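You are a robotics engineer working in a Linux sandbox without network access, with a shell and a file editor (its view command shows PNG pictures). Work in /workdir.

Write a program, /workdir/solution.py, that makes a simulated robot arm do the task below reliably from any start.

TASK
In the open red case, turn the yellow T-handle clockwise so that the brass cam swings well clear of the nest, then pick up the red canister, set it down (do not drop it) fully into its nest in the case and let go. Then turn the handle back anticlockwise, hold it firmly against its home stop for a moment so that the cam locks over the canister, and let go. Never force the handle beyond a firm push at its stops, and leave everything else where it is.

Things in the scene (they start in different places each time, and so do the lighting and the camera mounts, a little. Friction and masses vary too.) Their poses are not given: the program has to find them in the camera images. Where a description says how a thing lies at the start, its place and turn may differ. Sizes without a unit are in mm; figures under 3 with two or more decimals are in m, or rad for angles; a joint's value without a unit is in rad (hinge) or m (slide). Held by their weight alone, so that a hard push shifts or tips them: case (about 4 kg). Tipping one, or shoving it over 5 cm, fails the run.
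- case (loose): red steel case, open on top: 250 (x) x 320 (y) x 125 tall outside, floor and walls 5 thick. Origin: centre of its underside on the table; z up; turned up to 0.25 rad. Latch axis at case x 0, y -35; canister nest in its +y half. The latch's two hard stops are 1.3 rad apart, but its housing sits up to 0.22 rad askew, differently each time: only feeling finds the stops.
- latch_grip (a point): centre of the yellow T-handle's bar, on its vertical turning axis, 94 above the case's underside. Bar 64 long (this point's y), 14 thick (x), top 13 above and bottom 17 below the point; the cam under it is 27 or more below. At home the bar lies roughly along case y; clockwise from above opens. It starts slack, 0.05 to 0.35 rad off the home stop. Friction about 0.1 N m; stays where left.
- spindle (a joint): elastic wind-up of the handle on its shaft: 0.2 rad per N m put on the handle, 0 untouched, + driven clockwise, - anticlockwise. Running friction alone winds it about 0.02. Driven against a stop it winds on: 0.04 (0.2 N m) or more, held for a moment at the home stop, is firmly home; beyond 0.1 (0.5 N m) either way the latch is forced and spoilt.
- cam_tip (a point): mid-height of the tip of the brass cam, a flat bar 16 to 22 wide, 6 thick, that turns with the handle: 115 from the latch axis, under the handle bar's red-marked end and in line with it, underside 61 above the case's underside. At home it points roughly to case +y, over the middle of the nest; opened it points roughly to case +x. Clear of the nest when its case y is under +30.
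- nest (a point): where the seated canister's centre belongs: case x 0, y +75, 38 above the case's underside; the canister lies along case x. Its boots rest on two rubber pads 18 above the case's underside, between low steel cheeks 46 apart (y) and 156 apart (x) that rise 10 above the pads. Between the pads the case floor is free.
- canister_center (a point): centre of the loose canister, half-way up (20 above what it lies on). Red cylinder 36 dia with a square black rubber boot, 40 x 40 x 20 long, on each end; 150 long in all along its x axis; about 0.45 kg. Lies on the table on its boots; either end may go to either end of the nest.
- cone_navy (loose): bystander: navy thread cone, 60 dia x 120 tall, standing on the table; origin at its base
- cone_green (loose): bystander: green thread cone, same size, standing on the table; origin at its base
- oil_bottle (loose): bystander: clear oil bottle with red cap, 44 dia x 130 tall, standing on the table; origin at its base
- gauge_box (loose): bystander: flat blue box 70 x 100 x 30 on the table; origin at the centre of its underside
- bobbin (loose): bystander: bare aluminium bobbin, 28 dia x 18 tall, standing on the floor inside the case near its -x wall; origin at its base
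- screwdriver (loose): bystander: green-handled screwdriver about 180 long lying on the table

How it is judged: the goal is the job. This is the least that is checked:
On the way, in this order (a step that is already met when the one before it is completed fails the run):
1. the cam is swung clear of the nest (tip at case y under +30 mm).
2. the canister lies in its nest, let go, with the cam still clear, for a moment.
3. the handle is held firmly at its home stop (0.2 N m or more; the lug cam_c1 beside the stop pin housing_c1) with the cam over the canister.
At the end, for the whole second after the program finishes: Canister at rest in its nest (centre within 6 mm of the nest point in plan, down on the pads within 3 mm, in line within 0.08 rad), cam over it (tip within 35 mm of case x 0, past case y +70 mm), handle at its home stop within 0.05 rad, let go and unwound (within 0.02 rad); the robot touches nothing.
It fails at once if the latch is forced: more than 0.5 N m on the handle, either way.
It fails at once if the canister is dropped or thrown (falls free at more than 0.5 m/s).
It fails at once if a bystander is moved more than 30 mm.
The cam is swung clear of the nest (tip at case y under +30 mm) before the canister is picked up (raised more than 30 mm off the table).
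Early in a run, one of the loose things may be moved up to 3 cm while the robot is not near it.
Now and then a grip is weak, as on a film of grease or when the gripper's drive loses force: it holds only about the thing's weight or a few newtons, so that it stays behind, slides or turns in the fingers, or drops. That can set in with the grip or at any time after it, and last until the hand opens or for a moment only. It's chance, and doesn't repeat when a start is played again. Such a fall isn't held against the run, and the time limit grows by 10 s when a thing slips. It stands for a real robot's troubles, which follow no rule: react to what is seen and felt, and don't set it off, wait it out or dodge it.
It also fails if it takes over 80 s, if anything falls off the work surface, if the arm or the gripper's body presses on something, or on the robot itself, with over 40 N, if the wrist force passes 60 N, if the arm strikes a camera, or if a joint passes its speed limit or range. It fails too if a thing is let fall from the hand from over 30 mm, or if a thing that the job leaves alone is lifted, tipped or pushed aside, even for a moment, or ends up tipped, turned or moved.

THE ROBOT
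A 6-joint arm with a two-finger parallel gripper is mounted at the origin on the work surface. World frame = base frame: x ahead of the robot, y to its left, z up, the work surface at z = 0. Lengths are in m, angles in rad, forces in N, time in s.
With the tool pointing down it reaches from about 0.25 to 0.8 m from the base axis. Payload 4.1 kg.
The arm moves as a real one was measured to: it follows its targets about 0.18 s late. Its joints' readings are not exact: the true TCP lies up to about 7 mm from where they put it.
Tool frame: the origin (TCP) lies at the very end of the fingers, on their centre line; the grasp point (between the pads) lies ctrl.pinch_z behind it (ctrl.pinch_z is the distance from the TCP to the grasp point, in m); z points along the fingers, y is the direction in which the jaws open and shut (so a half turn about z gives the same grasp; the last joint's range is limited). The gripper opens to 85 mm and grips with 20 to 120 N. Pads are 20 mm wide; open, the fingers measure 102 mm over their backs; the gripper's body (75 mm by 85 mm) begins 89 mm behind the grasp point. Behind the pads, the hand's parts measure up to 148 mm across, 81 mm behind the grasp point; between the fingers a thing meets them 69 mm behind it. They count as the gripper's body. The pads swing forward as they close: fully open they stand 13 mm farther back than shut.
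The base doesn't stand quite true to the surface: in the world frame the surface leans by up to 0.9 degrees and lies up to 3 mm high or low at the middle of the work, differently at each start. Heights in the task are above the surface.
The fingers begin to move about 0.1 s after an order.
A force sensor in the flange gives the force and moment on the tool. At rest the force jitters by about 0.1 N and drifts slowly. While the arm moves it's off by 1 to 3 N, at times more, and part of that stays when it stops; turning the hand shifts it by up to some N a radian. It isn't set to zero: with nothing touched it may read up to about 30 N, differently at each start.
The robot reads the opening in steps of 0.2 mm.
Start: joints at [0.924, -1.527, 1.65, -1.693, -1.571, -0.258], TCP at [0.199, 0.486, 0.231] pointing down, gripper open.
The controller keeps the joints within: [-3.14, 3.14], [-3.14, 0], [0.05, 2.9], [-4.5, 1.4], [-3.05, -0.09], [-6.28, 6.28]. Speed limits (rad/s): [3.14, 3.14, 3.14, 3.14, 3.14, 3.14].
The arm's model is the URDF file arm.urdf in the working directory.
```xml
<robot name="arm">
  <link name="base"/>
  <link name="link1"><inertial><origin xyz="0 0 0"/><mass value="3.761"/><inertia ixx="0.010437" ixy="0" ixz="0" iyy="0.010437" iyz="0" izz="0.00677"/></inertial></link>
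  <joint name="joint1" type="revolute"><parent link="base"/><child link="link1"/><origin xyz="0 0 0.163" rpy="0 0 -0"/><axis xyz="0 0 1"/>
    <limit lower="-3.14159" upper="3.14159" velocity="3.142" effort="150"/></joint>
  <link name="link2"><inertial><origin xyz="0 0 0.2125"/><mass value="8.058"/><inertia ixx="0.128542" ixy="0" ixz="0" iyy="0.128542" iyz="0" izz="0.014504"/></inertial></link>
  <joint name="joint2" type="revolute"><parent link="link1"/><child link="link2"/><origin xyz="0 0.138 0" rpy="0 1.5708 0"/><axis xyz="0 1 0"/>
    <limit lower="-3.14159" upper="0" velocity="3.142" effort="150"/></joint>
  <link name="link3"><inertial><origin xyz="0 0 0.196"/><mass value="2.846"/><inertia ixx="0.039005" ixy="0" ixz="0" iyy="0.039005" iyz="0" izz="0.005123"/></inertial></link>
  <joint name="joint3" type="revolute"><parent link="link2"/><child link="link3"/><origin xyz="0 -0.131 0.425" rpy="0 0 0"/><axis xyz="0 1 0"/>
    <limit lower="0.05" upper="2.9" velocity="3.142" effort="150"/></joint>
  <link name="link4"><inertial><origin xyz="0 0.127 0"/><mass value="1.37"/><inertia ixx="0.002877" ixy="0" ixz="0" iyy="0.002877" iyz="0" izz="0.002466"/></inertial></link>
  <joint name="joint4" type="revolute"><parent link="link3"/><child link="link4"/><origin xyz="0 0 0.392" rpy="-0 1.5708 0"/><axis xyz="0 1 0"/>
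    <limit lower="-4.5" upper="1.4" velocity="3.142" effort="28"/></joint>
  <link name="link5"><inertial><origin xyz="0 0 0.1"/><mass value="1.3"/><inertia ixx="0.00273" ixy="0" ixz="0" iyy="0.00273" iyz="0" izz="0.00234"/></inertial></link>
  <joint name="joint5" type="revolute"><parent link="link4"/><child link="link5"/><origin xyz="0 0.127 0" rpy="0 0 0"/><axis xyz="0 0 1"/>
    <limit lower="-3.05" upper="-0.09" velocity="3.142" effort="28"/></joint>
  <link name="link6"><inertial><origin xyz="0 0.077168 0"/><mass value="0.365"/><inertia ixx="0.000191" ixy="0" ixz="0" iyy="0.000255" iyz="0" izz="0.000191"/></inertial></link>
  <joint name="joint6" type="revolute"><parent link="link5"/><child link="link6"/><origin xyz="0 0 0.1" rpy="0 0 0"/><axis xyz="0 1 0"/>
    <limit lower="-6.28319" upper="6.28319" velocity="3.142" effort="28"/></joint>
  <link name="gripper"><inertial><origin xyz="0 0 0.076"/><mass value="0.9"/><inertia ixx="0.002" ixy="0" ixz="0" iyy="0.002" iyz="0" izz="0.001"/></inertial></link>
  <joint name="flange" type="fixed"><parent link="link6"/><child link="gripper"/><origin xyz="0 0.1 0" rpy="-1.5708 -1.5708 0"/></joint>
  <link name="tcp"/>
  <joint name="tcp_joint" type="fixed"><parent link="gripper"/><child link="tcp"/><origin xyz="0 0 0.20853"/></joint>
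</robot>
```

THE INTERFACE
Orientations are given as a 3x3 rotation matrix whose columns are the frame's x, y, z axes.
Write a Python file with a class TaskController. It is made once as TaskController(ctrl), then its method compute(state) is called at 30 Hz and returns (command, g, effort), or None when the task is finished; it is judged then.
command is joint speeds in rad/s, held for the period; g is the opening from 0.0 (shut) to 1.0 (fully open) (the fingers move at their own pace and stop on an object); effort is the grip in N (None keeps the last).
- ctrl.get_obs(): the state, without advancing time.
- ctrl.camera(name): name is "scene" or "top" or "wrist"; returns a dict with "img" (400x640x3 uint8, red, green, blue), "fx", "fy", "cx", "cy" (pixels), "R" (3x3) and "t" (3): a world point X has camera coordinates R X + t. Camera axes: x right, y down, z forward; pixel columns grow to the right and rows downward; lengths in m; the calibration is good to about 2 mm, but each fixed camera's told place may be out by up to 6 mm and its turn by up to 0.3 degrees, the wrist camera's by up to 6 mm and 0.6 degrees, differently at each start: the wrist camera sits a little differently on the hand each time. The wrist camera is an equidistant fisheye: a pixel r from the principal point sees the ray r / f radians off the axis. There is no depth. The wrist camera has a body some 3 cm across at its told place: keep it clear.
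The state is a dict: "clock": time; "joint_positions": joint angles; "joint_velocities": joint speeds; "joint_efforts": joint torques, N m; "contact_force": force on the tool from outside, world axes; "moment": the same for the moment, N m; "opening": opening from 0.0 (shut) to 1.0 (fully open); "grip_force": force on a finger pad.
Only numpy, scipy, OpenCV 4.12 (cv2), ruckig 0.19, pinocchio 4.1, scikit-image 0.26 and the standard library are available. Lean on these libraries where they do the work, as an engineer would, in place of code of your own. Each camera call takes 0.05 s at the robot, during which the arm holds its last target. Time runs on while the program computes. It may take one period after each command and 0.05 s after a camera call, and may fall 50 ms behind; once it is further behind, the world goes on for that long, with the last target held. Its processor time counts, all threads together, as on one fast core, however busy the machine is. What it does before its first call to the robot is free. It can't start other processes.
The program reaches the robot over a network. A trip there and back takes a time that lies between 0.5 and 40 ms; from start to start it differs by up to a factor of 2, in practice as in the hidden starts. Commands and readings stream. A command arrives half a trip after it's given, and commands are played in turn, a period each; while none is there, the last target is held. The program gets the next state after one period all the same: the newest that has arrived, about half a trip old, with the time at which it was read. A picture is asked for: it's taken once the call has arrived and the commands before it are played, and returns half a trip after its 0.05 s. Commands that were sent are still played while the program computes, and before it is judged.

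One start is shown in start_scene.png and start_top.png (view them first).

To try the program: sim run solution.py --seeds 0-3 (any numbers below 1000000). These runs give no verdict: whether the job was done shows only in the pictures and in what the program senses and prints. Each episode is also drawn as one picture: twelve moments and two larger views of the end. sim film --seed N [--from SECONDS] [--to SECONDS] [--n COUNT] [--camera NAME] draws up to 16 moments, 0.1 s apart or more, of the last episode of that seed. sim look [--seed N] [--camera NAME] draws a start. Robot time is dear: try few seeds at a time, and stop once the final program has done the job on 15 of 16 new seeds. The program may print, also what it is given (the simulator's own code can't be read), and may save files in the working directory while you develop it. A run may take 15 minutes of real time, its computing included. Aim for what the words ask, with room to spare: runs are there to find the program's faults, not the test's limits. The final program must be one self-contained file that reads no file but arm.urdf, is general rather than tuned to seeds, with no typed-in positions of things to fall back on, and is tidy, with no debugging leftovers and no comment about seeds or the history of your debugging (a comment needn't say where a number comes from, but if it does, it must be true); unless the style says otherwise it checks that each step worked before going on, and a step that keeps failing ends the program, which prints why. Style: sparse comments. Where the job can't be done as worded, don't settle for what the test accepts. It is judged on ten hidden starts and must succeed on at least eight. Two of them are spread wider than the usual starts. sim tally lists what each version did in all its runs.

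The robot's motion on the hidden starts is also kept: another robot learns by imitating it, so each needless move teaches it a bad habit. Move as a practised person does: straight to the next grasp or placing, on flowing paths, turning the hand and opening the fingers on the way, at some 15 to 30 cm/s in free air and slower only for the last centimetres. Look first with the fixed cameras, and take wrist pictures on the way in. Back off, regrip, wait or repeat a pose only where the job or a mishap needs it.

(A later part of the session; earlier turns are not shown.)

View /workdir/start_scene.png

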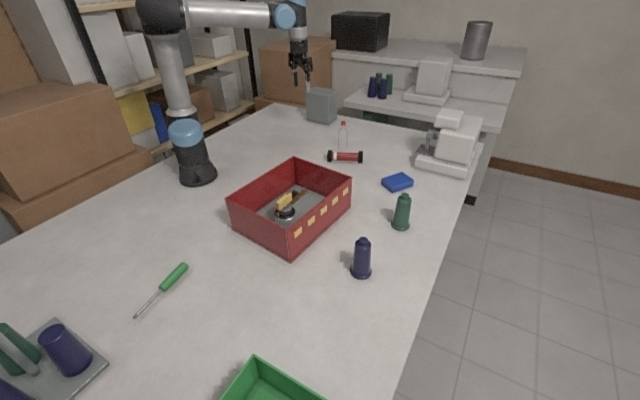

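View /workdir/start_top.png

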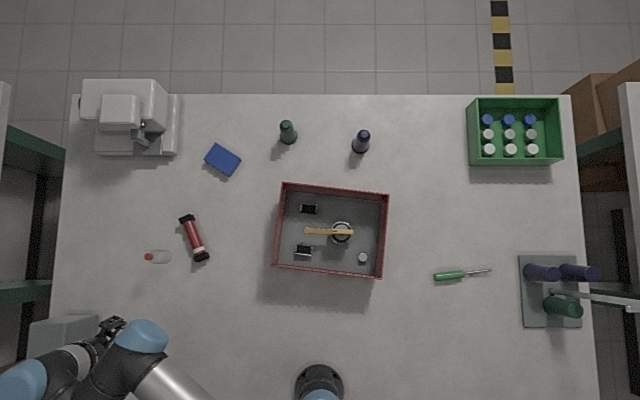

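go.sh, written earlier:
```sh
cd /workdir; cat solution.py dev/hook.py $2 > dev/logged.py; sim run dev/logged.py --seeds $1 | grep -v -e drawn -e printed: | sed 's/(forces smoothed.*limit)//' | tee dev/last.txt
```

```bash
cd /workdir && wc solution.py && sed -n 1,420p solution.py
```

```bash
cd /workdir && sed -n 421,860p solution.py
```

```bash
cd /workdir && sed -n '861,$p' solution.py; cat dev/go.sh dev/hook.py dev/sm.py dev/ed.py
```

```text
 1055  5844 48972 solution.py
"""Open the latch, seat the canister in its nest and lock the latch over it.

Poses come from fitting edge models to the pictures; the latch's stops and the seat are felt.
Hand poses are upright: the tool frame turned half a turn about its x, so that z points up.
"""
from collections import deque
from itertools import product

import cv2
import numpy as np
import pinocchio as pin
from ruckig import InputParameter, Ruckig, Synchronization, Trajectory

cv2.setNumThreads(1)

DT = 1 / 30
PICTURE_LAG = 0.008  # a wrist picture is this much older than its told pose
STROKE = 0.085
FLIP = pin.SE3(np.diag([1.0, -1.0, -1.0]), np.zeros(3))
PAD_TIP, PAD_LENGTH, PAD_RUBBER, PAD_BACK = 0.0165, 0.058, 0.0015, 0.007

CASE_HALF, WALL, RIM = np.array([0.125, 0.160]), 0.005, 0.125
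GRIP, NEST = np.array([0.0, -0.035, 0.094]), np.array([0.0, 0.075, 0.038])
BAR_HALF, BAR_WIDTH, BAR_TOP, HOUSING_RADIUS = 0.032, 0.014, 0.107, 0.032
CAM_LENGTH, CAM_HALF, CAM_TOP, CHEEK_RISE = 0.115, 0.011, 0.067, 0.010
CAN_HALF, CAN_RADIUS, BOOT_HALF, BOOT_LENGTH = 0.075, 0.018, 0.020, 0.020
CAN_CORNER = np.array([CAN_HALF, BOOT_HALF, BOOT_HALF])
BEVEL, PALE_RIM = 0.0003, 0.001  # by how much the boots and the red body look smaller than they are
BOTTLE_RADIUS, BOTTLE_TOP = 0.022, 0.130

# Latch angles run clockwise from case +y.
LATCH_TRAVEL, LATCH_SKEW, LATCH_SLACK, CAM_CLEAR = 1.3, 0.22, 0.35, 1.02
LATCH_FRICTION, HOME_TORQUE = 0.1, 0.31
LATCH_STIFFNESS = 3.3  # N m per rad, through shaft and pads
TURN_SPEED, FEEL_SPEED = 1.1, 0.2

SPEED, YAW_SPEED, CRUISE = 0.28, 1.4, 0.165
HANDLE_GAP, HANDLE_DEPTH, HANDLE_EFFORT = 0.044, 0.012, 40.0
CAN_GAP, CAN_DEPTH, CAN_EFFORT = 0.058, 0.011, 50.0
TOUCHDOWN = [0.008, 0.013, 0.02, 0.04], [0.008, 0.017, 0.018, 0.09]  # way left, speed
GRASP_STYLES = sorted(product((0, -0.015, 0.015, -0.03, 0.03), (0, -0.18, 0.18, -0.35, 0.35), np.arange(-3, 4) * 0.115),
                      key=lambda style: np.abs(style) @ [15, 2, 3])
MARGIN, TRIES = 0.004, 5

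LUMA, RED, YELLOW, BRIGHT = range(4)
FLAT = np.array([0.02, 0.02, 0.002, 0.002, 0.002, 0.2])
RESTING = np.array([0.02, 0.02, 0.01, 0.015, 0.015, 0.1])
TUMBLED = np.array([0.02, 0.02, 0.02, 0.15, 0.2, 0.2])
HELD = np.array([0.002, 0.001, 0.001, 0.005, 0.005, 0.01])


class GiveUp(Exception):
    pass


class Lost(Exception):
    """The canister is not in the hand, or not where it was thought to be."""


# ---------------------------------------------------------------- geometry

def wrap(angle, period=2 * np.pi):
    return (angle + period / 2) % period - period / 2


def unit(v):
    return v / np.sqrt(np.sum(v * v, axis=-1, keepdims=True))


def frame(position=(0, 0, 0), yaw=0.0, pitch=0.0, roll=0.0):
    return pin.SE3(pin.rpy.rpyToMatrix(float(roll), float(pitch), float(yaw)), np.array(position, float))


def apply(pose, points):
    return points @ pose.rotation.T + pose.translation


def lean(pose):
    """The horizontal rotation vector that tips world z onto the pose's z."""
    x, y, z = pose.rotation[:, 2]
    return np.array([-y, x]) * np.arctan2(np.hypot(x, y), z) / (np.hypot(x, y) + 1e-12)


def heading(pose):
    level = pin.exp3(np.r_[-lean(pose), 0]) @ pose.rotation
    return np.arctan2(level[1, 0], level[0, 0])


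def box_corners(low, high):
    return np.stack(np.meshgrid(*zip(low, high)), -1).reshape(-1, 3)


def hand_outline(gap):
    """Points on the backs of the fingers, the knuckles and the body."""
    corners = np.array([[0.01, gap / 2, 0], [0.01, gap / 2 + 0.009, 0], [0.01, gap / 2 + 0.012, 0.045], [0.02, gap / 2 + 0.035, 0.06],
                        [0.02, 0.074, 0.085], [0.02, 0.074, 0.105], [0.038, 0.043, 0.13], [0.038, 0.043, 0.16]])
    side = np.linspace(corners[:-1], corners[1:], 8).reshape(-1, 3)
    return np.vstack([side * [sx, sy, 1] for sx in (-1, 0, 1) for sy in (-1, 1)])


# ---------------------------------------------------------------- vision

class View:
    """A picture, split into luma, redness, yellowness and brightness, with its camera."""

    def __init__(self, shot, fisheye):
        self.fisheye = fisheye
        self.f = np.array([shot["fx"], shot["fy"]])
        self.c = np.array([shot["cx"], shot["cy"]])
        self.pose = pin.SE3(np.array(shot["R"], float), np.array(shot["t"], float)).inverse()
        r, g, b = (plane.astype(np.float32) for plane in cv2.split(shot["img"]))
        self.planes = [0.3 * r + 0.59 * g + 0.11 * b, np.maximum(r - g - np.maximum(g - b, 0), 0), g - b, np.maximum(r, g)]
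        self.black = 0.6 * np.percentile(self.planes[BRIGHT][::8, ::8], 85)
        self.hidden = np.zeros(r.shape, np.float32)
        self.hand = None

    def project(self, points):
        p = (points - self.pose.translation) @ self.pose.rotation
        if not self.fisheye:
            return self.c + self.f * p[..., :2] / p[..., 2:]
        r = np.hypot(p[..., :1], p[..., 1:2]) + 1e-12
        return self.c + self.f * p[..., :2] * np.arctan2(r, p[..., 2:]) / r

    def sample(self, image, pixels, outside=0.0):
        grid = pixels.astype(np.float32).reshape(-1, pixels.shape[-2], 2)
        return cv2.remap(image, grid, None, cv2.INTER_LINEAR, borderValue=outside).reshape(pixels.shape[:-1])

    def hide(self, pose, low, high):
        hull = cv2.convexHull(np.rint(self.project(apply(pose, box_corners(low, high)))).astype(np.int32))
        cv2.fillConvexPoly(self.hidden, hull, 1.0)

    def hide_hand(self, gap):
        tip = PAD_TIP * (gap / STROKE) ** 2
        for s in (-1, 1):
            self.hide(self.hand, [-0.011, s * (gap / 2 - 0.001), tip], [0.012, s * (gap / 2 + 0.012), tip + 0.07])
            self.hide(self.hand, [-0.02, s * (gap / 2 - 0.003), tip + 0.07], [0.021, s * (gap / 2 + 0.04), 0.13])
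            self.hide(self.hand, [-0.03, 0, 0.1], [0.021, s * 0.08, 0.14])


def segment(a, b, rising, plane, count=10, trim=0.08):
    """Edge samples as rows: point, tangent, direction in which the plane's value rises, plane."""
    a, b = np.array(a, float), np.array(b, float)
    rows = np.empty((count, 10))
    rows[:, :3] = a + (trim + np.arange(count)[:, None] * (1 - 2 * trim) / (count - 1)) * (b - a)
    rows[:, 3:] = [*unit(b - a), *rising, plane]
    return rows


def case_edges(eye):
    rows, axes = [], np.eye(3)
    for i in (0, 1):
        for s in (-1, 1):
            out, run, up = s * axes[i], axes[1 - i] * (CASE_HALF[1 - i] - WALL), axes[2]
            outer, inner = out * CASE_HALF[i], out * (CASE_HALF[i] - WALL)
            heights = (RIM, WALL) if s * eye[i] < CASE_HALF[i] else (0.0, RIM)
            for mid, rising in ((outer + heights[0] * up, -out), (inner + heights[1] * up, out)):
                rows.append(segment(mid - run, mid + run, rising, RED, 24, 0.04))
    rows = np.vstack(rows)
    p = rows[:, :3]
    at_rim = p + (eye - p) * (RIM - p[:, 2:]) / (eye[2] - p[:, 2:])
    return rows[(p[:, 2] != WALL) | np.all(np.abs(at_rim[:, :2]) < CASE_HALF - WALL, axis=1)]


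def canister_edges(eye):
    """The red body's outline and the dark boots' silhouettes."""
    axes, rows = np.eye(3), []
    towards = unit(eye * [0, 1, 1])
    across = np.array([0, -towards[2], towards[1]])
    radius, body = CAN_RADIUS - PALE_RIM, CAN_HALF - BOOT_LENGTH
    sine = min(radius / np.hypot(eye[1], eye[2]), 0.9)
    half = np.array([BOOT_LENGTH / 2, BOOT_HALF, BOOT_HALF]) - BEVEL
    for s in (-1, 1):
        out, inward = sine * towards + s * np.sqrt(1 - sine ** 2) * across, -s * axes[0]
        rows.append(segment(radius * out - body * inward, radius * out + body * inward, -out, RED, 12, 0.14))
        if s * eye[0] < body:
            arc = [CAN_RADIUS * (np.cos(a) * towards + np.sin(a) * across) - body * inward for a in np.linspace(-0.8, 0.8, 5)]
            rows += [segment(a, b, inward, RED, 2, 0.25) for a, b in zip(arc, arc[1:])]
        centre = -(body + BOOT_LENGTH / 2) * inward
        for (i, j, k), si, sj in product(((0, 1, 2), (0, 2, 1), (1, 2, 0)), (-1, 1), (-1, 1)):
            if (si * (eye[i] - centre[i]) > half[i]) != (sj * (eye[j] - centre[j]) > half[j]):
                out = si * axes[i] + sj * axes[j]
                mid, run = centre + out * half, axes[k] * half
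                count = round(np.sqrt(1 - unit(eye - mid)[k] ** 2) * half[k] / 0.002)
                if count > 2:
                    rows.append(segment(mid - run, mid + run, out, BRIGHT, count, 0.15))
    rows = np.vstack(rows)
    p, ray, boot = rows[:, :3], eye - rows[:, :3], rows[:, 9] == BRIGHT
    t = -np.sum(p[:, 1:] * ray[:, 1:], axis=1) / np.sum(ray[:, 1:] ** 2, axis=1)
    nearest = p + t[:, None] * ray
    miss = np.where(np.abs(nearest[:, 0]) < body, np.hypot(nearest[:, 1], nearest[:, 2]), 1.0)
    before_body = rows[boot & (t < 0) & (miss < 0.8 * CAN_RADIUS)]
    before_body[:, 9] = RED
    return np.vstack([rows[~(boot & (t > 0) & (miss < CAN_RADIUS + 0.001))], before_body])


def body_edges(eye):
    """The canister without its boots, which do not show against the nest's black pads."""
    rows = canister_edges(eye)
    return rows[rows[:, 9] == RED]


def pad_edges(eye):
    """The fully open hand's pads."""
    rows, rear = [], PAD_TIP + PAD_LENGTH
    for s in (-1, 1):
        face, out = s * STROKE / 2, np.array([0, s, 0])
        rubber, back = face + s * PAD_RUBBER, face + s * PAD_BACK
        rows += [segment([0.01, rubber, PAD_TIP], [0.01, rubber, rear], out, LUMA, 14),
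                 segment([0.01, face, PAD_TIP], [0.01, back, PAD_TIP], [0, 0, -1], LUMA, 8, 0.15),
                 segment([0.01, face, PAD_TIP], [-0.01, face, PAD_TIP], -out, LUMA, 10),
                 segment([-0.01, face, PAD_TIP], [-0.01, face, rear], -out, LUMA, 14)]
    return np.vstack(rows)


def image_edges(view, pose, rows):
    """The edge samples that are in plain view, with their pixels, normals and pose Jacobians."""
    p = rows[:, :3]
    moved = np.stack([p, p + 1e-4 * rows[:, 3:6], p + 1e-4 * rows[:, 6:9], *(p + 1e-4 * a for a in np.eye(3))])
    u = view.project(apply(pose, moved))
    d = (u[1:] - u[0]) / 1e-4
    normal = unit(d[0][:, ::-1] * [1, -1])
    normal *= np.sign(np.sum(normal * d[1], axis=1, keepdims=True))
    shift = np.einsum("knj,nj->nk", d[2:], normal)
    keep = view.sample(view.hidden, u[0], outside=1.0) == 0
    return rows[keep], u[0][keep], normal[keep], np.hstack([shift, np.cross(p, shift)])[keep]


def edge_profiles(view, rows, pixels, normal, reach):
    """Rise of each sample's plane along its normal, from -reach to reach pixels."""
    where = pixels[:, None] + normal[:, None] * np.arange(-reach - 2, reach + 3)[:, None]
    where = np.clip(where, 0, np.array(view.hidden.shape[::-1]) - 1)
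    rise = np.zeros((len(pixels), 2 * reach + 1))
    for plane in np.unique(rows[:, 9]).astype(int):
        v = view.sample(view.planes[plane], where[rows[:, 9] == plane])
        step = v[:, 3:-1] - v[:, 1:-3]
        if plane == RED:  # colour edges are blurred
            step = (step + v[:, 4:] - v[:, :-4]) / 2
        elif plane == BRIGHT:  # only a rise out of near black is a boot's edge
            step *= np.clip((view.black - v[:, :-4]) / (0.3 * view.black), 0, 1)
        rise[rows[:, 9] == plane] = step
    return rise


def fit(view, model, pose, sigma, reaches=(5, 3, 3)):
    """Robust fit of a model's edges. Returns the pose and the share of edges found in its worst part."""
    prior, stiffness = pose, 1 / np.square(sigma)
    for turn, reach in enumerate(reaches):
        if turn % 2 == 0:
            edges = model(pose.actInv(view.pose.translation))
        rows, pixels, normal, jacobian = image_edges(view, pose, edges)
        lengthwise = np.abs(rows[:, 3]) > 0.5
        if min(np.sum(lengthwise), np.sum(~lengthwise)) < 6:
            return prior, 0.0
        rise, steps = edge_profiles(view, rows, pixels, normal, reach + 1), np.arange(-reach, reach + 1)
        peaks = rise[:, 1:-1] * (rise[:, 1:-1] >= np.maximum(rise[:, :-2], rise[:, 2:]))
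        n, best = np.arange(len(rows)), (peaks * np.exp(-0.5 * (steps / reach) ** 2)).argmax(1)
        a, b, c = (rise[n, best + k] for k in range(3))
        gap = steps[best] + np.clip((c - a) / (2 * np.maximum(2 * b - a - c, 1e-6)), -0.5, 0.5)
        strength = np.clip((peaks[n, best] - 3) / 10, 0, 1)
        back = pose.inverse() * prior
        pull, delta = stiffness * np.r_[back.translation, pin.log3(back.rotation)], np.zeros(6)
        for width in np.geomspace(reach / 2, 0.7, 5):
            weighted = jacobian.T * strength / (1 + ((gap - jacobian @ delta) / width) ** 2)
            delta = np.linalg.solve(weighted @ jacobian + np.diag(stiffness), weighted @ gap + pull)
        pose = pose * pin.SE3(pin.exp3(delta[3:]), delta[:3])
    found = (np.abs(gap - jacobian @ delta) < np.where(rows[:, 9] == RED, 2.0, 1.5)) & (strength > 0.1)
    parts = [lengthwise, ~lengthwise, ~lengthwise & (rows[:, 0] > 0), ~lengthwise & (rows[:, 0] < 0)]
    return pose, min(found[part].mean() for part in parts[:2] + [end for end in parts[2:] if end.sum() > 11])


def better(*fits):
    return max(fits, key=lambda f: f[1])


def settle(view, model, pose, sigma):
    """Fit from a rough pose, trying wider searches and shifted starts until the edges agree."""
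    best = fit(view, model, pose, sigma)
    for x, y, reach in ((0, 0, 14), (1, 0, 7), (-1, 0, 7), (0, 1, 7), (0, -1, 7)):
        if best[1] < 0.88:
            best = better(best, fit(view, model, pose * frame([0.007 * x, 0.007 * y, 0]), sigma, (reach, reach // 2 + 1, 3, 3)))
    return best


def fit_pads(view, hand):
    """Where the hand truly is in a wrist picture, given where it is told to be."""
    rows, pixels, normal, jacobian = image_edges(view, hand, pad_edges(None))
    shifts = np.mgrid[-10:11, -10:11].reshape(2, -1).T * 0.001
    offsets = np.rint(shifts @ jacobian[:, :2].T).astype(int)
    reach = np.abs(offsets).max()
    rise = cv2.GaussianBlur(np.clip(edge_profiles(view, rows, pixels, normal, reach), 0, 25), (9, 1), 2.0)
    shift = shifts[rise[np.arange(len(pixels)), offsets + reach].sum(1).argmax()]
    return fit(view, pad_edges, hand * frame([*shift, 0]), np.repeat([0.005, 0.006], 3), (4, 3, 2, 2))


def case_pattern(x, y):
    out = np.maximum(x - CASE_HALF[0], y - CASE_HALF[1])
    return [(np.abs(out + 0.005) < 0.008, np.abs(out - 0.018) < 0.008)]


def canister_pattern(x, y):
    body, boot = (x < 0.055) & (y < 0.016), (np.abs(x - 0.065) < 0.01) & (y < 0.02)
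    return [(body, (x < 0.085) & (y < 0.04) & ((x > 0.06) | (y > 0.025))),
            (boot, (np.abs(x - 0.067) < 0.025) & (y < 0.034) & ~boot)]


def cap_pattern(x, y):
    r = np.hypot(x, y)
    return [(r < 0.011, np.abs(r - 0.03) < 0.008)]


def match(view, pattern, size, around, span, yaws, step):
    """Best pose and score of a red (and dark) pattern in a frame's xy plane, within span of its origin."""
    k = int(size / step)
    nx, ny = (np.broadcast_to(span, 2) / step).astype(int)
    x, y = np.mgrid[-k - nx:k + nx + 1, -k - ny:k + ny + 1] * step
    pixels = view.project(apply(around, np.dstack([x, y, 0 * x])))
    seen = 1 - view.sample(view.hidden, pixels, outside=1.0)
    plans = [seen * np.clip(view.sample(view.planes[RED], pixels) / 25, 0, 1),
             seen * np.log(150 / (20 + view.sample(view.planes[BRIGHT], pixels))) / 2]
    x, y = np.mgrid[-k:k + 1, -k:k + 1] * step
    best = around, -np.inf
    for yaw in yaws:
        c, s = np.cos(yaw), np.sin(yaw)
        layers = zip(plans, pattern(np.abs(c * x + s * y), np.abs(c * y - s * x)))
        scores = sum(cv2.matchTemplate(plan, np.float32(on / on.sum() - off / off.sum()), cv2.TM_CCORR)
                     for plan, (on, off) in layers)
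        _, score, _, (j, i) = cv2.minMaxLoc(scores)
        best = better(best, (around * frame([(i - nx) * step, (j - ny) * step, 0], yaw), score))
    return best


def find_case(view, around, span, turn, sigma):
    up = frame([0, 0, RIM])
    rim, _ = match(view, case_pattern, 0.24, around * up, span, np.arange(-turn, turn + 0.01, 0.06), 0.007)
    return settle(view, case_edges, rim * up.inverse(), sigma)


def find_canister(view, around, span, turn, sigma):
    pose, _ = match(view, canister_pattern, 0.1, around, span, np.arange(-turn, turn + 0.01, 0.15), 0.005)
    return settle(view, canister_edges, pose, sigma)


def find_bottle(view, case, canister):
    """The oil bottle's cap, the one red thing besides the case and the canister, or None."""
    view.hide(case, [*-CASE_HALF - 0.02, 0], [*CASE_HALF + 0.02, RIM])
    view.hide(canister, -CAN_CORNER - 0.005, CAN_CORNER + 0.005)
    around = frame([*canister.translation[:2], BOTTLE_TOP - 0.006])
    cap, score = match(view, cap_pattern, 0.04, around, 0.3, [0.0], 0.003)
    return cap.translation[:2] if score > 0.6 else None


def latch_angle(view, case):
    """The cam's angle from where the picture is yellow, or None if it does not show."""
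    angles = np.arange(-0.5, 1.8, 0.01)
    along, across = (a.ravel() for a in np.meshgrid(np.linspace(0.05, 0.105, 12), np.linspace(-0.011, 0.011, 9)))
    s, c = np.sin(angles)[:, None], np.cos(angles)[:, None]
    x, y = s * along + c * across, GRIP[1] + c * along - s * across
    pixels = view.project(apply(case, np.dstack([x, y, np.full_like(x, CAM_TOP - 0.002)])))
    score = np.clip(view.sample(view.planes[YELLOW], pixels), 0, 40).mean(1)
    score -= np.median(score)
    weight = np.clip(score - 0.7 * score.max(), 0, None)
    return angles @ weight / weight.sum() if score.max() > 8 else None


# ---------------------------------------------------------------- motion

class Axes:
    """Coordinates that move together, jerk-limited, to a goal that may change at any time."""

    def __init__(self, position, acceleration, jerk):
        self.p = np.array(position, float, ndmin=1)
        n = len(self.p)
        self.v, self.a, self.goal, self.left = np.zeros(n), np.zeros(n), self.p, 0.0
        self.solver, self.path, self.plan = Ruckig(n), Trajectory(n), InputParameter(n)
        self.plan.max_acceleration, self.plan.max_jerk = [acceleration] * n, [jerk] * n
        self.plan.synchronization = Synchronization.Phase

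    def go(self, goal, speed):
        plan, self.goal = self.plan, np.array(goal, float, ndmin=1)
        way = np.abs(self.goal - self.p) + 1e-9
        plan.current_position, plan.current_velocity, plan.current_acceleration = self.p, self.v, self.a
        plan.target_position, plan.max_velocity = self.goal, [speed * way.max() / np.linalg.norm(way)] * len(way)
        self.solver.calculate(plan, self.path)
        self.left = self.path.duration

    def step(self):
        if self.left > 0:
            self.left = max(self.left - DT, 0.0)
            self.p, self.v, self.a = map(np.array, self.path.at_time(self.path.duration - self.left))
            if self.left == 0:
                self.v, self.a = 0 * self.v, 0 * self.a

    def snap(self, position):
        self.p = self.goal = np.array(position, float, ndmin=1)
        self.v, self.a, self.left = 0 * self.v, 0 * self.a, 0.0

    def distance(self):
        return np.linalg.norm(self.goal - self.p)


class Robot:
    """The hand's reference pose, its tracking and what the arm feels."""

    def __init__(self, state):
        self.model = pin.buildModelFromUrdf("arm.urdf")
        self.data, self.tcp = self.model.createData(), self.model.getFrameId("tcp")
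        self.history = deque(maxlen=6)
        self.sense(state)
        self.q = np.array(state["joint_positions"], float)
        self.xy, self.z = Axes(self.hand.translation[:2], 0.8, 5.0), Axes(self.hand.translation[2], 0.9, 7.0)
        self.yaw, self.tilt = Axes(heading(self.hand), 5.0, 50.0), Axes(lean(self.hand), 2.0, 15.0)
        self.gap, self.effort = STROKE, HANDLE_EFFORT

    def forward(self, q):
        pin.framesForwardKinematics(self.model, self.data, np.array(q, float))
        return self.data.oMf[self.tcp].copy()

    def sense(self, state):
        q = np.array(state["joint_positions"])
        self.hand = self.forward(q) * FLIP
```

```text
        self.picture_lag = self.hand.inverse() * self.forward(q - PICTURE_LAG * np.array(state["joint_velocities"])) * FLIP
        self.opening, self.squeeze = state["opening"] * STROKE, state["grip_force"]
        self.history.append(np.r_[state["contact_force"], state["moment"]])

    def wrench(self, samples=2):
        return np.mean(list(self.history)[-samples:], axis=0)

    def hand_yaw(self):
        return self.yaw.p[0] + wrap(heading(self.hand) - self.yaw.p[0])

    def aim(self, goal):
        """Head for a pose in all but height, turning on the way."""
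        self.xy.go(goal.translation[:2], SPEED)
        turn = wrap(heading(goal) - self.yaw.p[0])
        pace = max(abs(turn) / max(self.xy.left - 0.4, 0.2), abs(self.yaw.v[0]), 0.1)
        self.yaw.go(self.yaw.p + turn, min(pace, YAW_SPEED))
        self.tilt.go(lean(goal), 0.5)

    def halt(self):
        self.xy.go(self.xy.p + self.xy.v * 0.2, SPEED)
        self.z.go(self.z.p + self.z.v * 0.15, SPEED)
        self.yaw.go(self.yaw.p + self.yaw.v * 0.15, YAW_SPEED)

    def time_to_aim(self):
        return max(self.xy.left, self.yaw.left, self.tilt.left)

    def command(self):
        for axes in (self.xy, self.z, self.yaw, self.tilt):
            axes.step()
        rotation = pin.exp3(np.r_[self.tilt.p, 0]) @ frame(yaw=self.yaw.p[0]).rotation
        goal, q = pin.SE3(rotation, np.r_[self.xy.p, self.z.p]) * FLIP, self.q.copy()
        for _ in range(2):
            error = pin.log6(self.forward(q).inverse() * goal).vector
            jacobian = pin.computeFrameJacobian(self.model, self.data, q, self.tcp)
            q += jacobian.T @ np.linalg.solve(jacobian @ jacobian.T + 1e-5 * np.eye(6), error)
        speed = (q - self.q) / DT
        speed /= max(1.0, np.abs(speed).max() / 2.4)
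        self.q = self.q + speed * DT
        return speed, self.gap / STROKE, self.effort


class TorqueGauge:
    """Kalman filter for the latch's friction and the moment reading's zero, which is a sine of the hand's yaw."""

    def __init__(self):
        self.x = np.array([0.0, 0.0, 0.0, LATCH_FRICTION])
        self.P = np.diag([2.0, 0.3, 0.3, 0.015]) ** 2

    @property
    def friction(self):
        return self.x[3]

    def torque(self, moment, yaw):
        return moment - self.x[:3] @ [1, np.sin(yaw), np.cos(yaw)]

    def learn(self, moment, yaw, sense):
        """Take in a reading with the hand free (sense 0) or the handle running either way."""
        self.P[0, 0] += (0.003 if sense else 0.02) ** 2
        h = np.array([1, np.sin(yaw), np.cos(yaw), sense])
        gain = self.P @ h / (h @ self.P @ h + (0.015 if sense else 0.004) ** 2)
        self.x = self.x + gain * (moment - h @ self.x)
        self.P = self.P - np.outer(gain, h @ self.P)


def pause(seconds):
    for _ in range(round(seconds / DT)):
        yield


# ---------------------------------------------------------------- the job

class TaskController:
    """Each step is a generator that yields once per control period."""

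    def __init__(self, ctrl):
        self.ctrl = ctrl
        self.robot = Robot(ctrl.get_obs())
        self.case = self.canister = self.free_spot = self.bottle = self.held = None
        self.top_fix, self.gauge = frame(), TorqueGauge()
        self.angle = self.open_stop = self.mount = self.mount_fix = None
        self.disturbed = self.reseated = False
        self.job = self.run()

    def compute(self, state):
        self.robot.sense(state)
        try:
            next(self.job)
        except StopIteration:
            return None
        return self.robot.command()

    def run(self):
        try:
            self.survey()
            yield from self.open_latch()
            yield from self.stow_canister()
            yield from self.lock_latch()
            print("Done: the canister is seated and the latch is home.")
        except GiveUp as reason:
            print(f"Stopped: {reason}.")
            self.robot.halt()
            yield from pause(0.6)

    # ---- looking

    def survey(self):
        top, wrist = View(self.ctrl.camera("top"), False), View(self.ctrl.camera("wrist"), True)
        told = self.robot.hand
        seen, share = fit_pads(wrist, told)
        self.mount = told.inverse() * wrist.pose
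        self.mount_fix = (seen if share > 0.3 else told).inverse() * wrist.pose
        self.case, share = find_case(top, frame([0.52, 0, 0]), (0.3, 0.45), 0.48, FLAT)
        self.angle = latch_angle(top, self.case)
        if share < 0.45 or self.angle is None:
            raise GiveUp("the case and its latch are not to be seen")
        if not self.scan_table(top):
            raise GiveUp("the canister is not to be seen")
        wrist.hand, wrist.pose = told, told * self.mount_fix
        wrist.hide_hand(STROKE)
        pose, share = find_canister(wrist, self.canister, 0.025, 0.0, RESTING)
        if share > 0.7:
            self.top_fix = frame(pose.translation - self.canister.translation)
            self.canister = self.top_fix * self.canister
        self.free_spot = self.canister

    def top_view(self):
        view = View(self.ctrl.camera("top"), False)
        view.pose = self.top_fix * view.pose
        return view

    def scan_table(self, top):
        pose, share = find_canister(top, frame([0.5, 0, BOOT_HALF]), (0.38, 0.68), 1.5, FLAT)
        self.canister = pose if share > 0.45 else self.canister
        return share > 0.45

    def rescan_table(self, top):
        """Where the canister is by now, and the bottle that may stand beside it."""
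        pose, share = find_canister(top, self.canister, 0.06, 0.45, FLAT)
        self.canister = pose if share > 0.45 else self.canister
        yield
        self.bottle = find_bottle(top, self.case, self.canister)

    def wrist_view(self):
        view = View(self.ctrl.camera("wrist"), True)
        view.hand = view.pose * self.mount.inverse() * self.robot.picture_lag
        view.pose = view.hand * self.mount_fix
        view.hide_hand(self.robot.opening)
        return view

    def see_case(self, view):
        pose, share = settle(view, case_edges, self.case, RESTING)
        if share < 0.8:
            yield
            pose, share = better((pose, share), find_case(view, self.case, 0.06, 0.12, RESTING))
        if share > 0.6:
            self.case = pose
            angle = latch_angle(view, pose)
            self.angle = self.angle if angle is None else angle
        return share > 0.6

    def see_canister(self, view, guess):
        far = view.hand.translation[2] - guess.translation[2] > 0.12
        best = settle(view, canister_edges, guess, FLAT if far and not self.disturbed else RESTING)
        if best[1] < 0.8:
            yield
            level = frame(guess.translation, np.arctan2(*guess.rotation[1::-1, 0]))
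            best = better(best, find_canister(view, level, 0.055, 0.45, RESTING))
        if not self.disturbed:
            return best
        pose, share = yield from self.try_attitudes(view, *best)
        off = self.case.actInv(pose.translation) - NEST
        if np.linalg.norm(off[:2]) < 0.012:  # the nest's cheeks make the boots look larger, hence nearer
            pose = frame([0, 0, min(0.003 - off[2], 0)]) * pose
        return pose, share

    def is_seated(self, view):
        nest = self.case * frame(NEST)
        pose, share = fit(view, body_edges, nest, FLAT)
        off = nest.inverse() * pose
        return share > 0.6 and np.all(np.abs(off.translation) < [0.004, 0.004, 0.0025]) and abs(heading(off)) < 0.05

    def try_attitudes(self, view, start, level_share):
        """Prefer a pitched or rolled canister only if it explains the picture clearly better."""
        best = start, level_share
        if level_share < 0.65:
            for pitch, roll in ((0, 0), (0.3, 0), (-0.3, 0), (0.7, 0), (-0.7, 0), (0, 0.4), (0, -0.4)):
                yield
                pose, share = fit(view, canister_edges, start * frame(pitch=pitch, roll=roll), TUMBLED, (16, 10, 6, 4, 3, 3))
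                if share > max(level_share + 0.1, best[1]):
                    best = pose, share
        return best

    def search_canister(self):
        """After a mishap, look for the canister at every height where it may rest; True if it fell into its nest."""
        robot = self.robot
        self.disturbed = True
        robot.halt()
        robot.gap = CAN_GAP - 0.008
        yield from pause(0.1)
        robot.z.go(0.07 if robot.z.goal[0] < 0.06 else max(robot.z.goal[0], CRUISE), SPEED)
        yield from pause(max(robot.z.left + 0.2, 0.6))
        for _ in range(3):
            view, found = self.wrist_view(), []
            if (yield from self.see_case(view)) and self.is_seated(view):
                self.canister = self.case * frame(NEST)
                return True
            for height in (0.02, 0.045, 0.08, 0.14):
                below = frame([*robot.xy.p, self.case.translation[2] + height])
                found.append(find_canister(view, below, 0.25, 1.5, RESTING))
                yield
                if found[-1][1] > 0.85:
                    break
            pose, share = yield from self.try_attitudes(view, *better(*found))
            if share > 0.55:
                self.canister = pose
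            if share > 0.55 or self.scan_table(self.top_view()):
                return False
            robot.z.go(max(robot.z.p[0], CRUISE) + 0.05, SPEED)
            yield from pause(robot.z.left)
            robot.aim(frame([*(robot.xy.p - 0.06 * unit(robot.xy.p)), 0], robot.yaw.p[0]))
            yield from pause(robot.time_to_aim() + 0.3)
        raise GiveUp("the canister slipped and cannot be found")

    def clearance(self, points):
        """Least distance from points to the case's walls, the latch, the nest and the bottle."""
        p = apply(self.case.inverse(), points)
        latch = apply(self.latch_frame().inverse(), p)

        def outside(q, centre, half):
            return np.max(np.abs(q[:, :2] - centre) - half, axis=1)

        gaps = [(np.abs(outside(p, 0, CASE_HALF - WALL / 2)) - WALL / 2, RIM),
                (outside(latch, 0, [BAR_HALF, BAR_WIDTH / 2]), BAR_TOP),
                (outside(latch, [CAM_LENGTH / 2, 0], [CAM_LENGTH / 2, CAM_HALF]), CAM_TOP),
                (np.hypot(latch[:, 0], latch[:, 1]) - HOUSING_RADIUS, CAM_TOP),
                (outside(np.c_[np.abs(p[:, 0]), p[:, 1]], [0.065, NEST[1]], [0.017, 0.027]), NEST[2] - BOOT_HALF + CHEEK_RISE)]
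        if self.bottle is not None:
            gaps.append((np.linalg.norm(points[:, :2] - self.bottle, axis=1) - BOTTLE_RADIUS - 0.004, BOTTLE_TOP + 0.005))
        return min(np.maximum(beside, p[:, 2] - top).min() for beside, top in gaps)

    def crowding(self, hand, gap):
        """By how much a hand pose falls short of the wanted clearance."""
        return max(MARGIN - self.clearance(apply(hand, hand_outline(gap))), 0.0)

    # ---- moving

    def approach(self, goal, look, leave, cruise, standoff):
        """Arc over to standoff above goal(), with a look on the way over and one on the way down."""
        robot = self.robot
        if robot.z.p[0] < cruise:
            robot.z.go(cruise, SPEED)
        while robot.z.p[0] < min(leave, cruise - 0.001):
            yield
        robot.aim(goal())
        if robot.z.p[0] > cruise:
            robot.z.go(cruise, max((robot.z.p[0] - cruise) / max(robot.xy.left - 0.5, 0.3), 0.02))
        while robot.time_to_aim() > 0.45:
            yield
        if not (yield from self.insist(look)):
            return False
        robot.aim(goal())
        while robot.xy.distance() > 0.015 or robot.yaw.distance() > 0.08 or robot.tilt.distance() > 0.05:
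            yield
        robot.z.go(goal().translation[2] + standoff, 0.2)
        while robot.z.left > 0.3:
            yield
        if not (yield from self.insist(look)):
            return False
        robot.aim(goal())
        while robot.xy.distance() > 0.003 or max(robot.yaw.distance(), robot.tilt.distance()) > 0.03:
            yield
        return True

    def insist(self, look):
        """Look; if that shows nothing, look once more with the arm at rest."""
        if look is None or (yield from look()):
            return True
        yield from pause(0.5)
        return (yield from look())

    def lower(self, height, pace, limit):
        """Go down to a height at pace(height left); stop and return True on meeting a force."""
        robot, free = self.robot, self.robot.wrench(6)[2]
        while robot.hand.translation[2] > height + 0.0015:
            robot.z.go(height, pace(robot.z.p[0] - height))
            yield
            if robot.wrench(1)[2] - free > limit:
                robot.z.snap(robot.hand.translation[2])
                return True
        return False

    def close(self, width, effort):
        """Close gently on a thing of known width; True if it is held firmly."""
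        robot, free = self.robot, self.robot.wrench(4)[2]
        robot.effort, robot.gap = effort, min(robot.gap, width + 0.008)
        for _ in range(45):
            yield
            if robot.opening < width + 0.02:
                robot.gap = max(robot.gap - 0.002, 0.0)
            if robot.wrench()[2] - free > 8:
                robot.z.go(robot.z.goal + 0.0002, 0.05)
            if robot.squeeze > 0.8 * effort or robot.opening < width - 0.008:
                break
        robot.gap = 0.0
        yield from pause(0.1)
        return self.holding(width, effort)

    def holding(self, width, effort):
        return abs(self.robot.opening - width + 0.002) < 0.005 and self.robot.squeeze > 0.55 * effort

    def let_go(self, gap):
        robot = self.robot
        robot.gap = gap
        for _ in range(45):
            yield
            if robot.opening > gap - 0.014 and robot.squeeze < 1:
                return
        raise GiveUp("the fingers do not open")

    # ---- the latch

    def latch_frame(self):
        """At the grip point in the case's frame, x along the cam."""
        return frame(GRIP, np.pi / 2 - self.angle)

    def handle_pose(self):
        return self.case * self.latch_frame() * frame([0, 0, -HANDLE_DEPTH])

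    def look_at_case(self):
        view = self.wrist_view()
        yield
        return (yield from self.see_case(view))

    def hover_handle(self, look, leave, cruise):
        if not (yield from self.approach(self.handle_pose, look, leave, cruise, 0.028)):
            raise GiveUp("the case cannot be made out from above the handle")

    def turn_to_stop(self, sense, first, last, torque, hold):
        """Turn (sense 1 opens) to the stop that lies between two angles and press on it, regripping after a slip."""
        robot = self.robot
        robot.gap = HANDLE_GAP
        if (yield from self.lower(self.handle_pose().translation[2], lambda left: 0.04 + 2 * left, 12.0)):
            raise GiveUp("something is in the way of the handle")
        for _ in range(TRIES):
            free = robot.wrench(4)
            self.gauge.learn(free[5], robot.hand_yaw(), 0)
            firm = yield from self.close(BAR_WIDTH, HANDLE_EFFORT)
            if firm:
                firm = yield from self.drive_handle(sense, first, last, torque, hold, free)
            yield from self.let_go(HANDLE_GAP)
            if firm:
                return
            print("The grip on the handle gave way; taking hold again.")
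            yield from pause(0.3)
            yield from self.look_at_case()
            robot.aim(self.handle_pose())
            yield from pause(robot.time_to_aim() + 0.25)
        raise GiveUp("the handle cannot be held")

    def drive_handle(self, sense, first, last, torque, hold, free):
        robot = self.robot
        start, centre, opening = robot.yaw.p[0], robot.xy.goal, robot.opening
        clear_run, full_run = sense * (first - self.angle), sense * (last - self.angle)
        gauge, readings, pressed, touched = self.gauge, deque(), 0.0, False
        for _ in range(round(10 / DT)):
            load, yaw = robot.wrench(), robot.hand_yaw()
            felt, turned = sense * gauge.torque(load[5], yaw), sense * (start - yaw)
            if not self.holding(BAR_WIDTH, HANDLE_EFFORT) or robot.opening > opening + 0.002:
                robot.yaw.go(yaw, TURN_SPEED)
                return False
            # Yield sideways, so that the hand turns about the latch's own axis.
            drift = robot.xy.goal + 0.0012 * DT * (load - free)[[4, 3]] * [-1, 1] - centre
            robot.xy.go(centre + np.clip(drift, -0.005, 0.005), 0.02)
            touched = touched or felt > gauge.friction + (0.045 if turned > clear_run - 0.03 else 0.15)
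            if turned > full_run:
                raise GiveUp("the latch's stop was not felt")
            if touched:
                pressed = pressed + DT if felt > 0.8 * torque else 0.0
                if pressed > hold:
                    break
                robot.yaw.go(yaw - sense * (torque - felt) / LATCH_STIFFNESS, 2 * FEEL_SPEED)
            else:
                if turned > 0.07:
                    readings.append((load[5], yaw, sense))
                if len(readings) > 3:  # the newest may be the first of the stop
                    gauge.learn(*readings.popleft())
                left = max(clear_run - sense * (start - robot.yaw.p[0]) - 0.04, 0.0)
                robot.yaw.go(start - sense * (full_run + 0.1), min(np.sqrt(FEEL_SPEED ** 2 + 6 * left), TURN_SPEED))
            yield
        else:
            return False
        robot.yaw.go(yaw + sense * (felt - 0.03) / LATCH_STIFFNESS, 2 * FEEL_SPEED)
        yield from pause(robot.yaw.left)
        return True

    def open_latch(self):
        robot = self.robot
        robot.gap = HANDLE_GAP
        yield from self.hover_handle(self.look_at_case, CRUISE - 0.02, CRUISE)
        first = self.open_stop or max(self.angle - LATCH_SLACK, -LATCH_SKEW) + LATCH_TRAVEL
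        yield from self.turn_to_stop(1, first - 0.02, LATCH_TRAVEL + LATCH_SKEW + 0.2, 0.18, 0.0)
        wrist, top = self.wrist_view(), self.top_view()
        robot.z.go(CRUISE, SPEED)
        yield
        if not (yield from self.see_case(wrist)) or self.angle < CAM_CLEAR:
            raise GiveUp("the cam did not swing clear of the nest")
        self.open_stop = self.angle
        if not self.disturbed:
            yield
            yield from self.rescan_table(top)

    def lock_latch(self):
        home = self.open_stop - LATCH_TRAVEL
        for attempt in range(2):
            if attempt:
                yield from self.hover_handle(self.look_at_case, CRUISE, CRUISE)
            yield from self.turn_to_stop(-1, home + 0.02, home - 0.25, HOME_TORQUE, 0.8)
            self.robot.z.go(CRUISE, 0.2)
            yield from pause(self.robot.z.left)
            if (yield from self.look_at_case()) and abs(self.angle - home) < 0.06:
                return
        raise GiveUp("the handle does not come to its home stop")

    # ---- the canister

    def grasp_pose(self, shift, pitch, roll):
        def turning(axis):
            yaw = np.arctan2(axis[1], axis[0])
            return abs(wrap(yaw - self.robot.yaw.p[0])) + abs(wrap(yaw - heading(self.case)))

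        axis = min(self.canister.rotation[:, 0], -self.canister.rotation[:, 0], key=turning)
        slope = np.clip(-np.arcsin(axis[2]), -0.6, 0.6) if abs(axis[2]) > 0.06 else 0.0
        along = frame(self.canister.translation, np.arctan2(axis[1], axis[0]), slope)
        return along * frame([shift, 0, 0], 0, pitch, roll) * frame([0, 0, 0.006 * (abs(pitch) + abs(roll)) - CAN_DEPTH])

    def plan_grasp(self, style):
        """Keep a grasp style (shift, pitch, roll) while it has room; else take the plainest one that has."""
        def crowding(style):
            return self.crowding(self.grasp_pose(*style), CAN_GAP - 0.008 * any(style))
```

```text
        if crowding(style) > 0.001:
            best = np.inf
            for option in GRASP_STYLES:
                if (short := crowding(option)) < best - 0.0005:
                    best, style = short, option
                if best == 0:
                    break
        self.robot.gap = CAN_GAP - 0.008 * any(style)
        return style, self.grasp_pose(*style)

    def pick(self):
        """Grasp the canister; returns the vertical force that the empty hand read."""
        robot = self.robot
        style, grasp = self.plan_grasp(GRASP_STYLES[0])

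        def look():
            nonlocal style, grasp
            view = self.wrist_view()
            yield
            pose, share = yield from self.see_canister(view, self.canister)
            if share > 0.55:
                self.canister = pose
                style, grasp = self.plan_grasp(style)
            return share > 0.55

        off = robot.hand.inverse() * grasp
        above = np.linalg.norm(off.translation[:2]) < 0.012 and np.linalg.norm(pin.log3(off.rotation)) < 0.1
        cruise = max(robot.z.p[0], grasp.translation[2] + 0.05) if above else CRUISE
        leave = RIM + 0.02 if self.disturbed else BAR_TOP + 0.012
        if not (yield from self.approach(lambda: grasp, look, leave, cruise, 0.034)):
            raise Lost("the canister is not where it was")
        if self.crowding(grasp, robot.gap) > MARGIN + 0.002:
            raise GiveUp("there is no room for the hand beside the canister")
        if (yield from self.lower(grasp.translation[2], lambda left: 0.025 + 2.5 * left, 10.0)):
            if robot.hand.translation[2] > grasp.translation[2] + 0.005:
                raise Lost("the fingers met something")
        empty = robot.wrench(6)[2]
        for _ in range(2):
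            if (yield from self.close(2 * CAN_RADIUS, CAN_EFFORT)):
                held = robot.hand.inverse() * self.canister
                self.held = held if held.rotation[0, 0] > 0 else held * frame(yaw=np.pi)
                return empty
            yield from self.let_go(CAN_GAP - 0.008)
        raise Lost("the grip on the canister does not hold")

    def held_roll(self):
        return pin.rpy.matrixToRpy(self.held.rotation)[0]

    def seat_pose(self):
        """The hand leans to level the canister if there is room; else that goes down on its lowest edge and settles."""
        held, in_hand = self.held, self.held_roll()

        def hand(leaning):
            roll = wrap(in_hand + leaning, np.pi / 2)
            cos, sin = np.cos(roll), abs(np.sin(roll))
            outward = BOOT_HALF * (1 - cos + sin) - max(CHEEK_RISE * sin / cos - 0.002, 0)
            offset = [0, -np.sign(roll) * outward, BOOT_HALF * (cos + sin - 1)]
            return self.case * frame(NEST + offset, roll=in_hand + leaning) * held.inverse()

        def awkwardness(leaning):
            return abs(leaning) + 2 * abs(wrap(in_hand + leaning, np.pi / 2)) + 200 * self.crowding(hand(leaning), CAN_GAP - 0.006)

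        return hand(min(np.linspace(-0.35, 0.35, 11), key=awkwardness))

    def look_at_load(self):
        view = self.wrist_view()
        yield
        best = fit(view, canister_edges, view.hand * self.held, HELD)
        if best[1] < 0.65:
            best = better(best, settle(view, canister_edges, view.hand * self.held, RESTING))
        pose, share = yield from self.try_attitudes(view, *best)
        if share > 0.45:
            self.held = view.hand.inverse() * pose
        view.hide(view.hand * self.held, -CAN_CORNER - 0.003, CAN_CORNER + 0.003)
        yield
        return (yield from self.see_case(view)) and share > 0.45

    def ease_from_under_cam(self, axis, empty):
        """Lift slowly past the cam, stepping aside each time the canister catches on it."""
        robot, latch = self.robot, self.case * self.latch_frame()
        p = apply(latch.inverse(), axis)
        if not np.any((p[:, 0] > -BOOT_HALF) & (np.abs(p[:, 1]) < CAM_HALF + BOOT_HALF + 0.005)):
            return
        away = latch.rotation[:2, 1] * np.sign(p[:, 1].mean())
        catches = 0
        robot.z.go(self.case.translation[2] + CAM_TOP, 0.025)
        while robot.z.left:
            yield
            if robot.wrench()[2] < empty - 13:
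                catches += 1
                robot.z.snap(robot.hand.translation[2] - 0.003)
                if catches > 2:
                    raise GiveUp("the canister is caught under the cam")
                robot.xy.go(robot.xy.p + 0.01 * away, 0.03)
                yield from pause(robot.xy.left + 0.2)
                robot.z.go(self.case.translation[2] + CAM_TOP, 0.025)

    def lift(self):
        """Start lifting; if the grip weakens in the first centimetres, put the canister back."""
        robot, start = self.robot, self.robot.z.p[0]
        robot.z.go(CRUISE, SPEED)
        while robot.z.p[0] < min(start + 0.07, CRUISE - 0.001):
            yield
            if not self.holding(2 * CAN_RADIUS, CAN_EFFORT):
                robot.halt()
                yield from pause(robot.z.left + 0.25)
                yield from self.lower(start, lambda left: 0.015 + 1.5 * left, 6.0)
                raise Lost("the grip on the canister went weak")

    def place(self, leave):
        robot = self.robot
        if not (yield from self.approach(self.seat_pose, self.look_at_load, leave, CRUISE, 0.02)):
            return False
        for _ in range(2):
            seat = self.seat_pose().translation[2]
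            yield from self.lower(seat - 0.009, lambda left: np.interp(left, *TOUCHDOWN), 5.5)
            if robot.hand.translation[2] < seat + 0.004:
                return True
            print("The canister caught on the nest's cheeks.")
            robot.z.go(seat + 0.02, 0.1)
            yield from pause(robot.z.left + 0.2)
            yield from self.look_at_load()
            robot.aim(self.seat_pose())
            yield from pause(robot.time_to_aim())
        return False

    def lay_aside(self):
        """Put the canister back on the table, where it will lie flat."""
        yaw = self.robot.yaw.p[0] + wrap(heading(self.free_spot) - self.robot.yaw.p[0], np.pi)
        hand = frame(self.free_spot.translation, yaw, roll=self.held_roll()) * self.held.inverse()
        yield from self.approach(lambda: hand, None, CRUISE, CRUISE + 0.01, 0.03)
        yield from pause(self.robot.z.left)
        yield from self.lower(hand.translation[2] - 0.012, lambda left: 0.016, 5.5)
        yield from self.let_go(CAN_GAP)

    def carry(self, empty):
        robot = self.robot
        axis = apply(self.canister, np.linspace([-CAN_HALF, 0, 0], [CAN_HALF, 0, 0], 11))
        from_case = np.all(np.abs(self.case.actInv(self.canister.translation)[:2]) < CASE_HALF)
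        if from_case:
            yield from self.ease_from_under_cam(axis, empty)
        yield from self.lift()
        square = True
        if from_case:
            yield from pause(robot.z.left + 0.2)
            square = (yield from self.look_at_load()) and abs(wrap(self.held_roll(), np.pi / 2)) < 0.15
            square, self.reseated = square and self.held.translation[2] > 0.004 and not self.reseated, True
        if not square or not (yield from self.place(RIM + (0.02 if self.clearance(axis) < 0.06 else -0.035))):
            yield from self.lay_aside()
            raise Lost("the canister would not seat as it was held")

    def while_held(self, step):
        """Run a step, braking a fast descent when the grip weakens and breaking off when the canister goes."""
        robot = self.robot
        for _ in step:
            yield
            lost = robot.opening < 2 * CAN_RADIUS - 0.009
            if robot.z.v[0] < (0 if lost else -0.06) and not self.holding(2 * CAN_RADIUS, CAN_EFFORT):
                goal = robot.z.goal
                robot.z.snap(min(robot.hand.translation[2], robot.z.p[0] + 0.022))
                robot.z.go(robot.z.p if lost else goal, 0.05)
            if lost:
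                raise Lost("the canister slipped from the fingers")

    def return_to_handle(self):
        """Hop from the nest to above the handle, checking on the way that the canister is seated."""
        seated = []

        def look():
            view = self.wrist_view()
            yield
            seen = yield from self.see_case(view)
            seated.append(self.is_seated(view))
            return seen

        yield from self.hover_handle(look, BAR_TOP + 0.005, self.case.translation[2] + BAR_TOP + 0.03)
        if not any(seated):
            raise Lost("the canister is not seated")

    def stow_canister(self):
        in_nest = False
        for _ in range(TRIES):
            try:
                if not in_nest:
                    if self.angle < CAM_CLEAR:
                        yield from self.open_latch()
                    empty = yield from self.pick()
                    yield from self.while_held(self.carry(empty))
                    yield from self.let_go(CAN_GAP - 0.006)
                yield from self.return_to_handle()
                return
            except Lost as mishap:
                print(f"Trying again: {mishap}.")
            in_nest = (yield from self.search_canister()) and not in_nest
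        raise GiveUp("the canister could not be seated")
cd /workdir; cat solution.py dev/hook.py $2 > dev/logged.py; sim run dev/logged.py --seeds $1 | grep -v -e drawn -e printed: | sed 's/(forces smoothed.*limit)//' | tee dev/last.txt

import pickle, os, time, sys, traceback
_Base=TaskController; _fit=fit; _FITS=[]
def fit(view,model,pose,sigma,*a):
    t=time.process_time();p,s=_fit(view,model,pose,sigma,*a)
    _FITS.append(dict(view=view._id,model=model.__name__,pose=p.homogeneous,share=s,cam=view.pose.homogeneous,hand=None if view.hand is None else view.hand.homogeneous,cpu=time.process_time()-t))
    return p,s
_PICS=[];_init=View.__init__;_NOW=[0,'']
def _vi(s,shot,fe):
    _init(s,shot,fe);s._id=len(_PICS);_PICS.append((shot,fe,_NOW[0],_NOW[1]))
View.__init__=_vi
_print=print;_MSG=[]
def print(*a):
    _MSG.append('%.1f '%_NOW[0]+' '.join(map(str,a)));_print(_MSG[-1])
class TaskController(_Base):
    def __init__(s,c):
        super().__init__(c);s.log=[];s.f0=c.get_obs()['contact_force']
    def stack(s):
        g=s.job;out=[]
        while g is not None and getattr(g,'gi_frame',None):
            out.append(g.gi_code.co_name)
            g=g.gi_frame.f_locals['step'] if out[-1]=='while_held' else g.gi_yieldfrom
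        return '/'.join(out[1:])
    def inject(s,st,out): return out
    def compute(s,st):
        _NOW[:]=st['clock'],s.stack();t=time.process_time()
        try: out=super().compute(st)
        except Exception: print(traceback.format_exc());out=None
        r=s.robot
        s.log.append(dict(st,tag=s.stack(),cpu=time.process_time()-t,ref=np.r_[r.xy.p,r.z.p,r.yaw.p,r.tilt.p],angle=s.angle,gap=r.gap))
        name='r%06d'%int(abs(_PICS[0][0]['t'][0]*1e8)%1e6)
        if len(s.log)==1: _print('log',name);s.fh=open(f'dev/{name}.pkl','wb');s.n=[0]*4
        L=(s.log,_PICS,_FITS,_MSG)
        pickle.dump([l[n:] for l,n in zip(L,s.n)],s.fh);s.fh.flush();s.n=[len(l) for l in L]
        return out and s.inject(st,out)
from an import *
import re
names=sys.argv[1:] or re.findall(r'log (r\d+)',open('dev/last.txt').read())
fin=[]
for n in names:
    log,pics,F,msg=load(n);A=lambda k:np.array([l[k] for l in log]);t=A('clock');tag=A('tag');Mz=A('moment')[:,2];Fz=A('contact_force')[:,2]
    o=[n,'T %.1f cpu %.3f'%(t[-1],A('cpu')[1:].max())]
    for ph in('open_latch','lock_latch'):
        i=np.where([x.startswith(ph) and 'drive' in x for x in tag])[0]
        if len(i):
            z=Mz[min(i[-1]+9,len(t)-1):i[-1]+14].mean();m=np.abs(Mz[i[-45:]]-z);o.append('%s peak %.2f t>.25 %.1f dur %.1f'%(ph[:4],np.abs(Mz[i[-1]-45:i[-1]+4]-z).max(),(m>.25).sum()/30,t[i[-1]]-t[i[0]]))
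    i=np.where([x.endswith('place/lower') for x in tag])[0]
    if len(i):
        k=i[-1]+1;ff=[f for f in F if pics[f['view']][2]<t[k] and 'place' in pics[f['view']][3]]
        c=[f for f in ff if f['model']=='case_edges'][-1];h=[f for f in ff if f['model']!='case_edges'][-1]
        held=pin.SE3(h['hand']).inverse()*pin.SE3(h['pose']);P=pin.SE3(c['pose']).inverse()*fk(log[k]['joint_positions'])*V.FLIP*held
        o.append('touch %s F %.0f held %s %.2f'%((P.translation-V.NEST)*1000,(Fz[k:k+8]-Fz[k-15]).max(),vec(held)[:3].round(1),h['share']))
    print(*o)
    for f in F:
        if 'return_to' in pics[f['view']][3] and f['model']=='canister_edges':
            c=[g for g in F if g['view']==f['view'] and g['model']=='case_edges'][-1]
            print('      seat %.2f'%f['share'],vec((pin.SE3(c['pose'])*V.frame(V.NEST)).inverse()*pin.SE3(f['pose'])).round(1),end='')
    an=A('angle');i=np.where(['stow' in x for x in tag])[0]
    print('  ang %.2f open %.2f end %.2f'%(an[5],an[i[0]] if len(i) else 0,an[-1]))
    im=pics[-1][0]['img'][:300,120:520,::-1].copy();cv2.putText(im,n,(5,290),0,.6,(0,255,255),2);fin.append(im)
tile(fin,4,'dev/end.png')
s=open('/workdir/solution.py').read()
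def rep(a,b):
    global s
    assert s.count(a)==1,(s.count(a),a)
    s=s.replace(a,b)
def between(a,b,new):
    global s
    i=s.index(a);j=s.index(b,i) if b else len(s)
    s=s[:i]+new+s[j:]
def save(): open('/workdir/solution.py','w').write(s)
```

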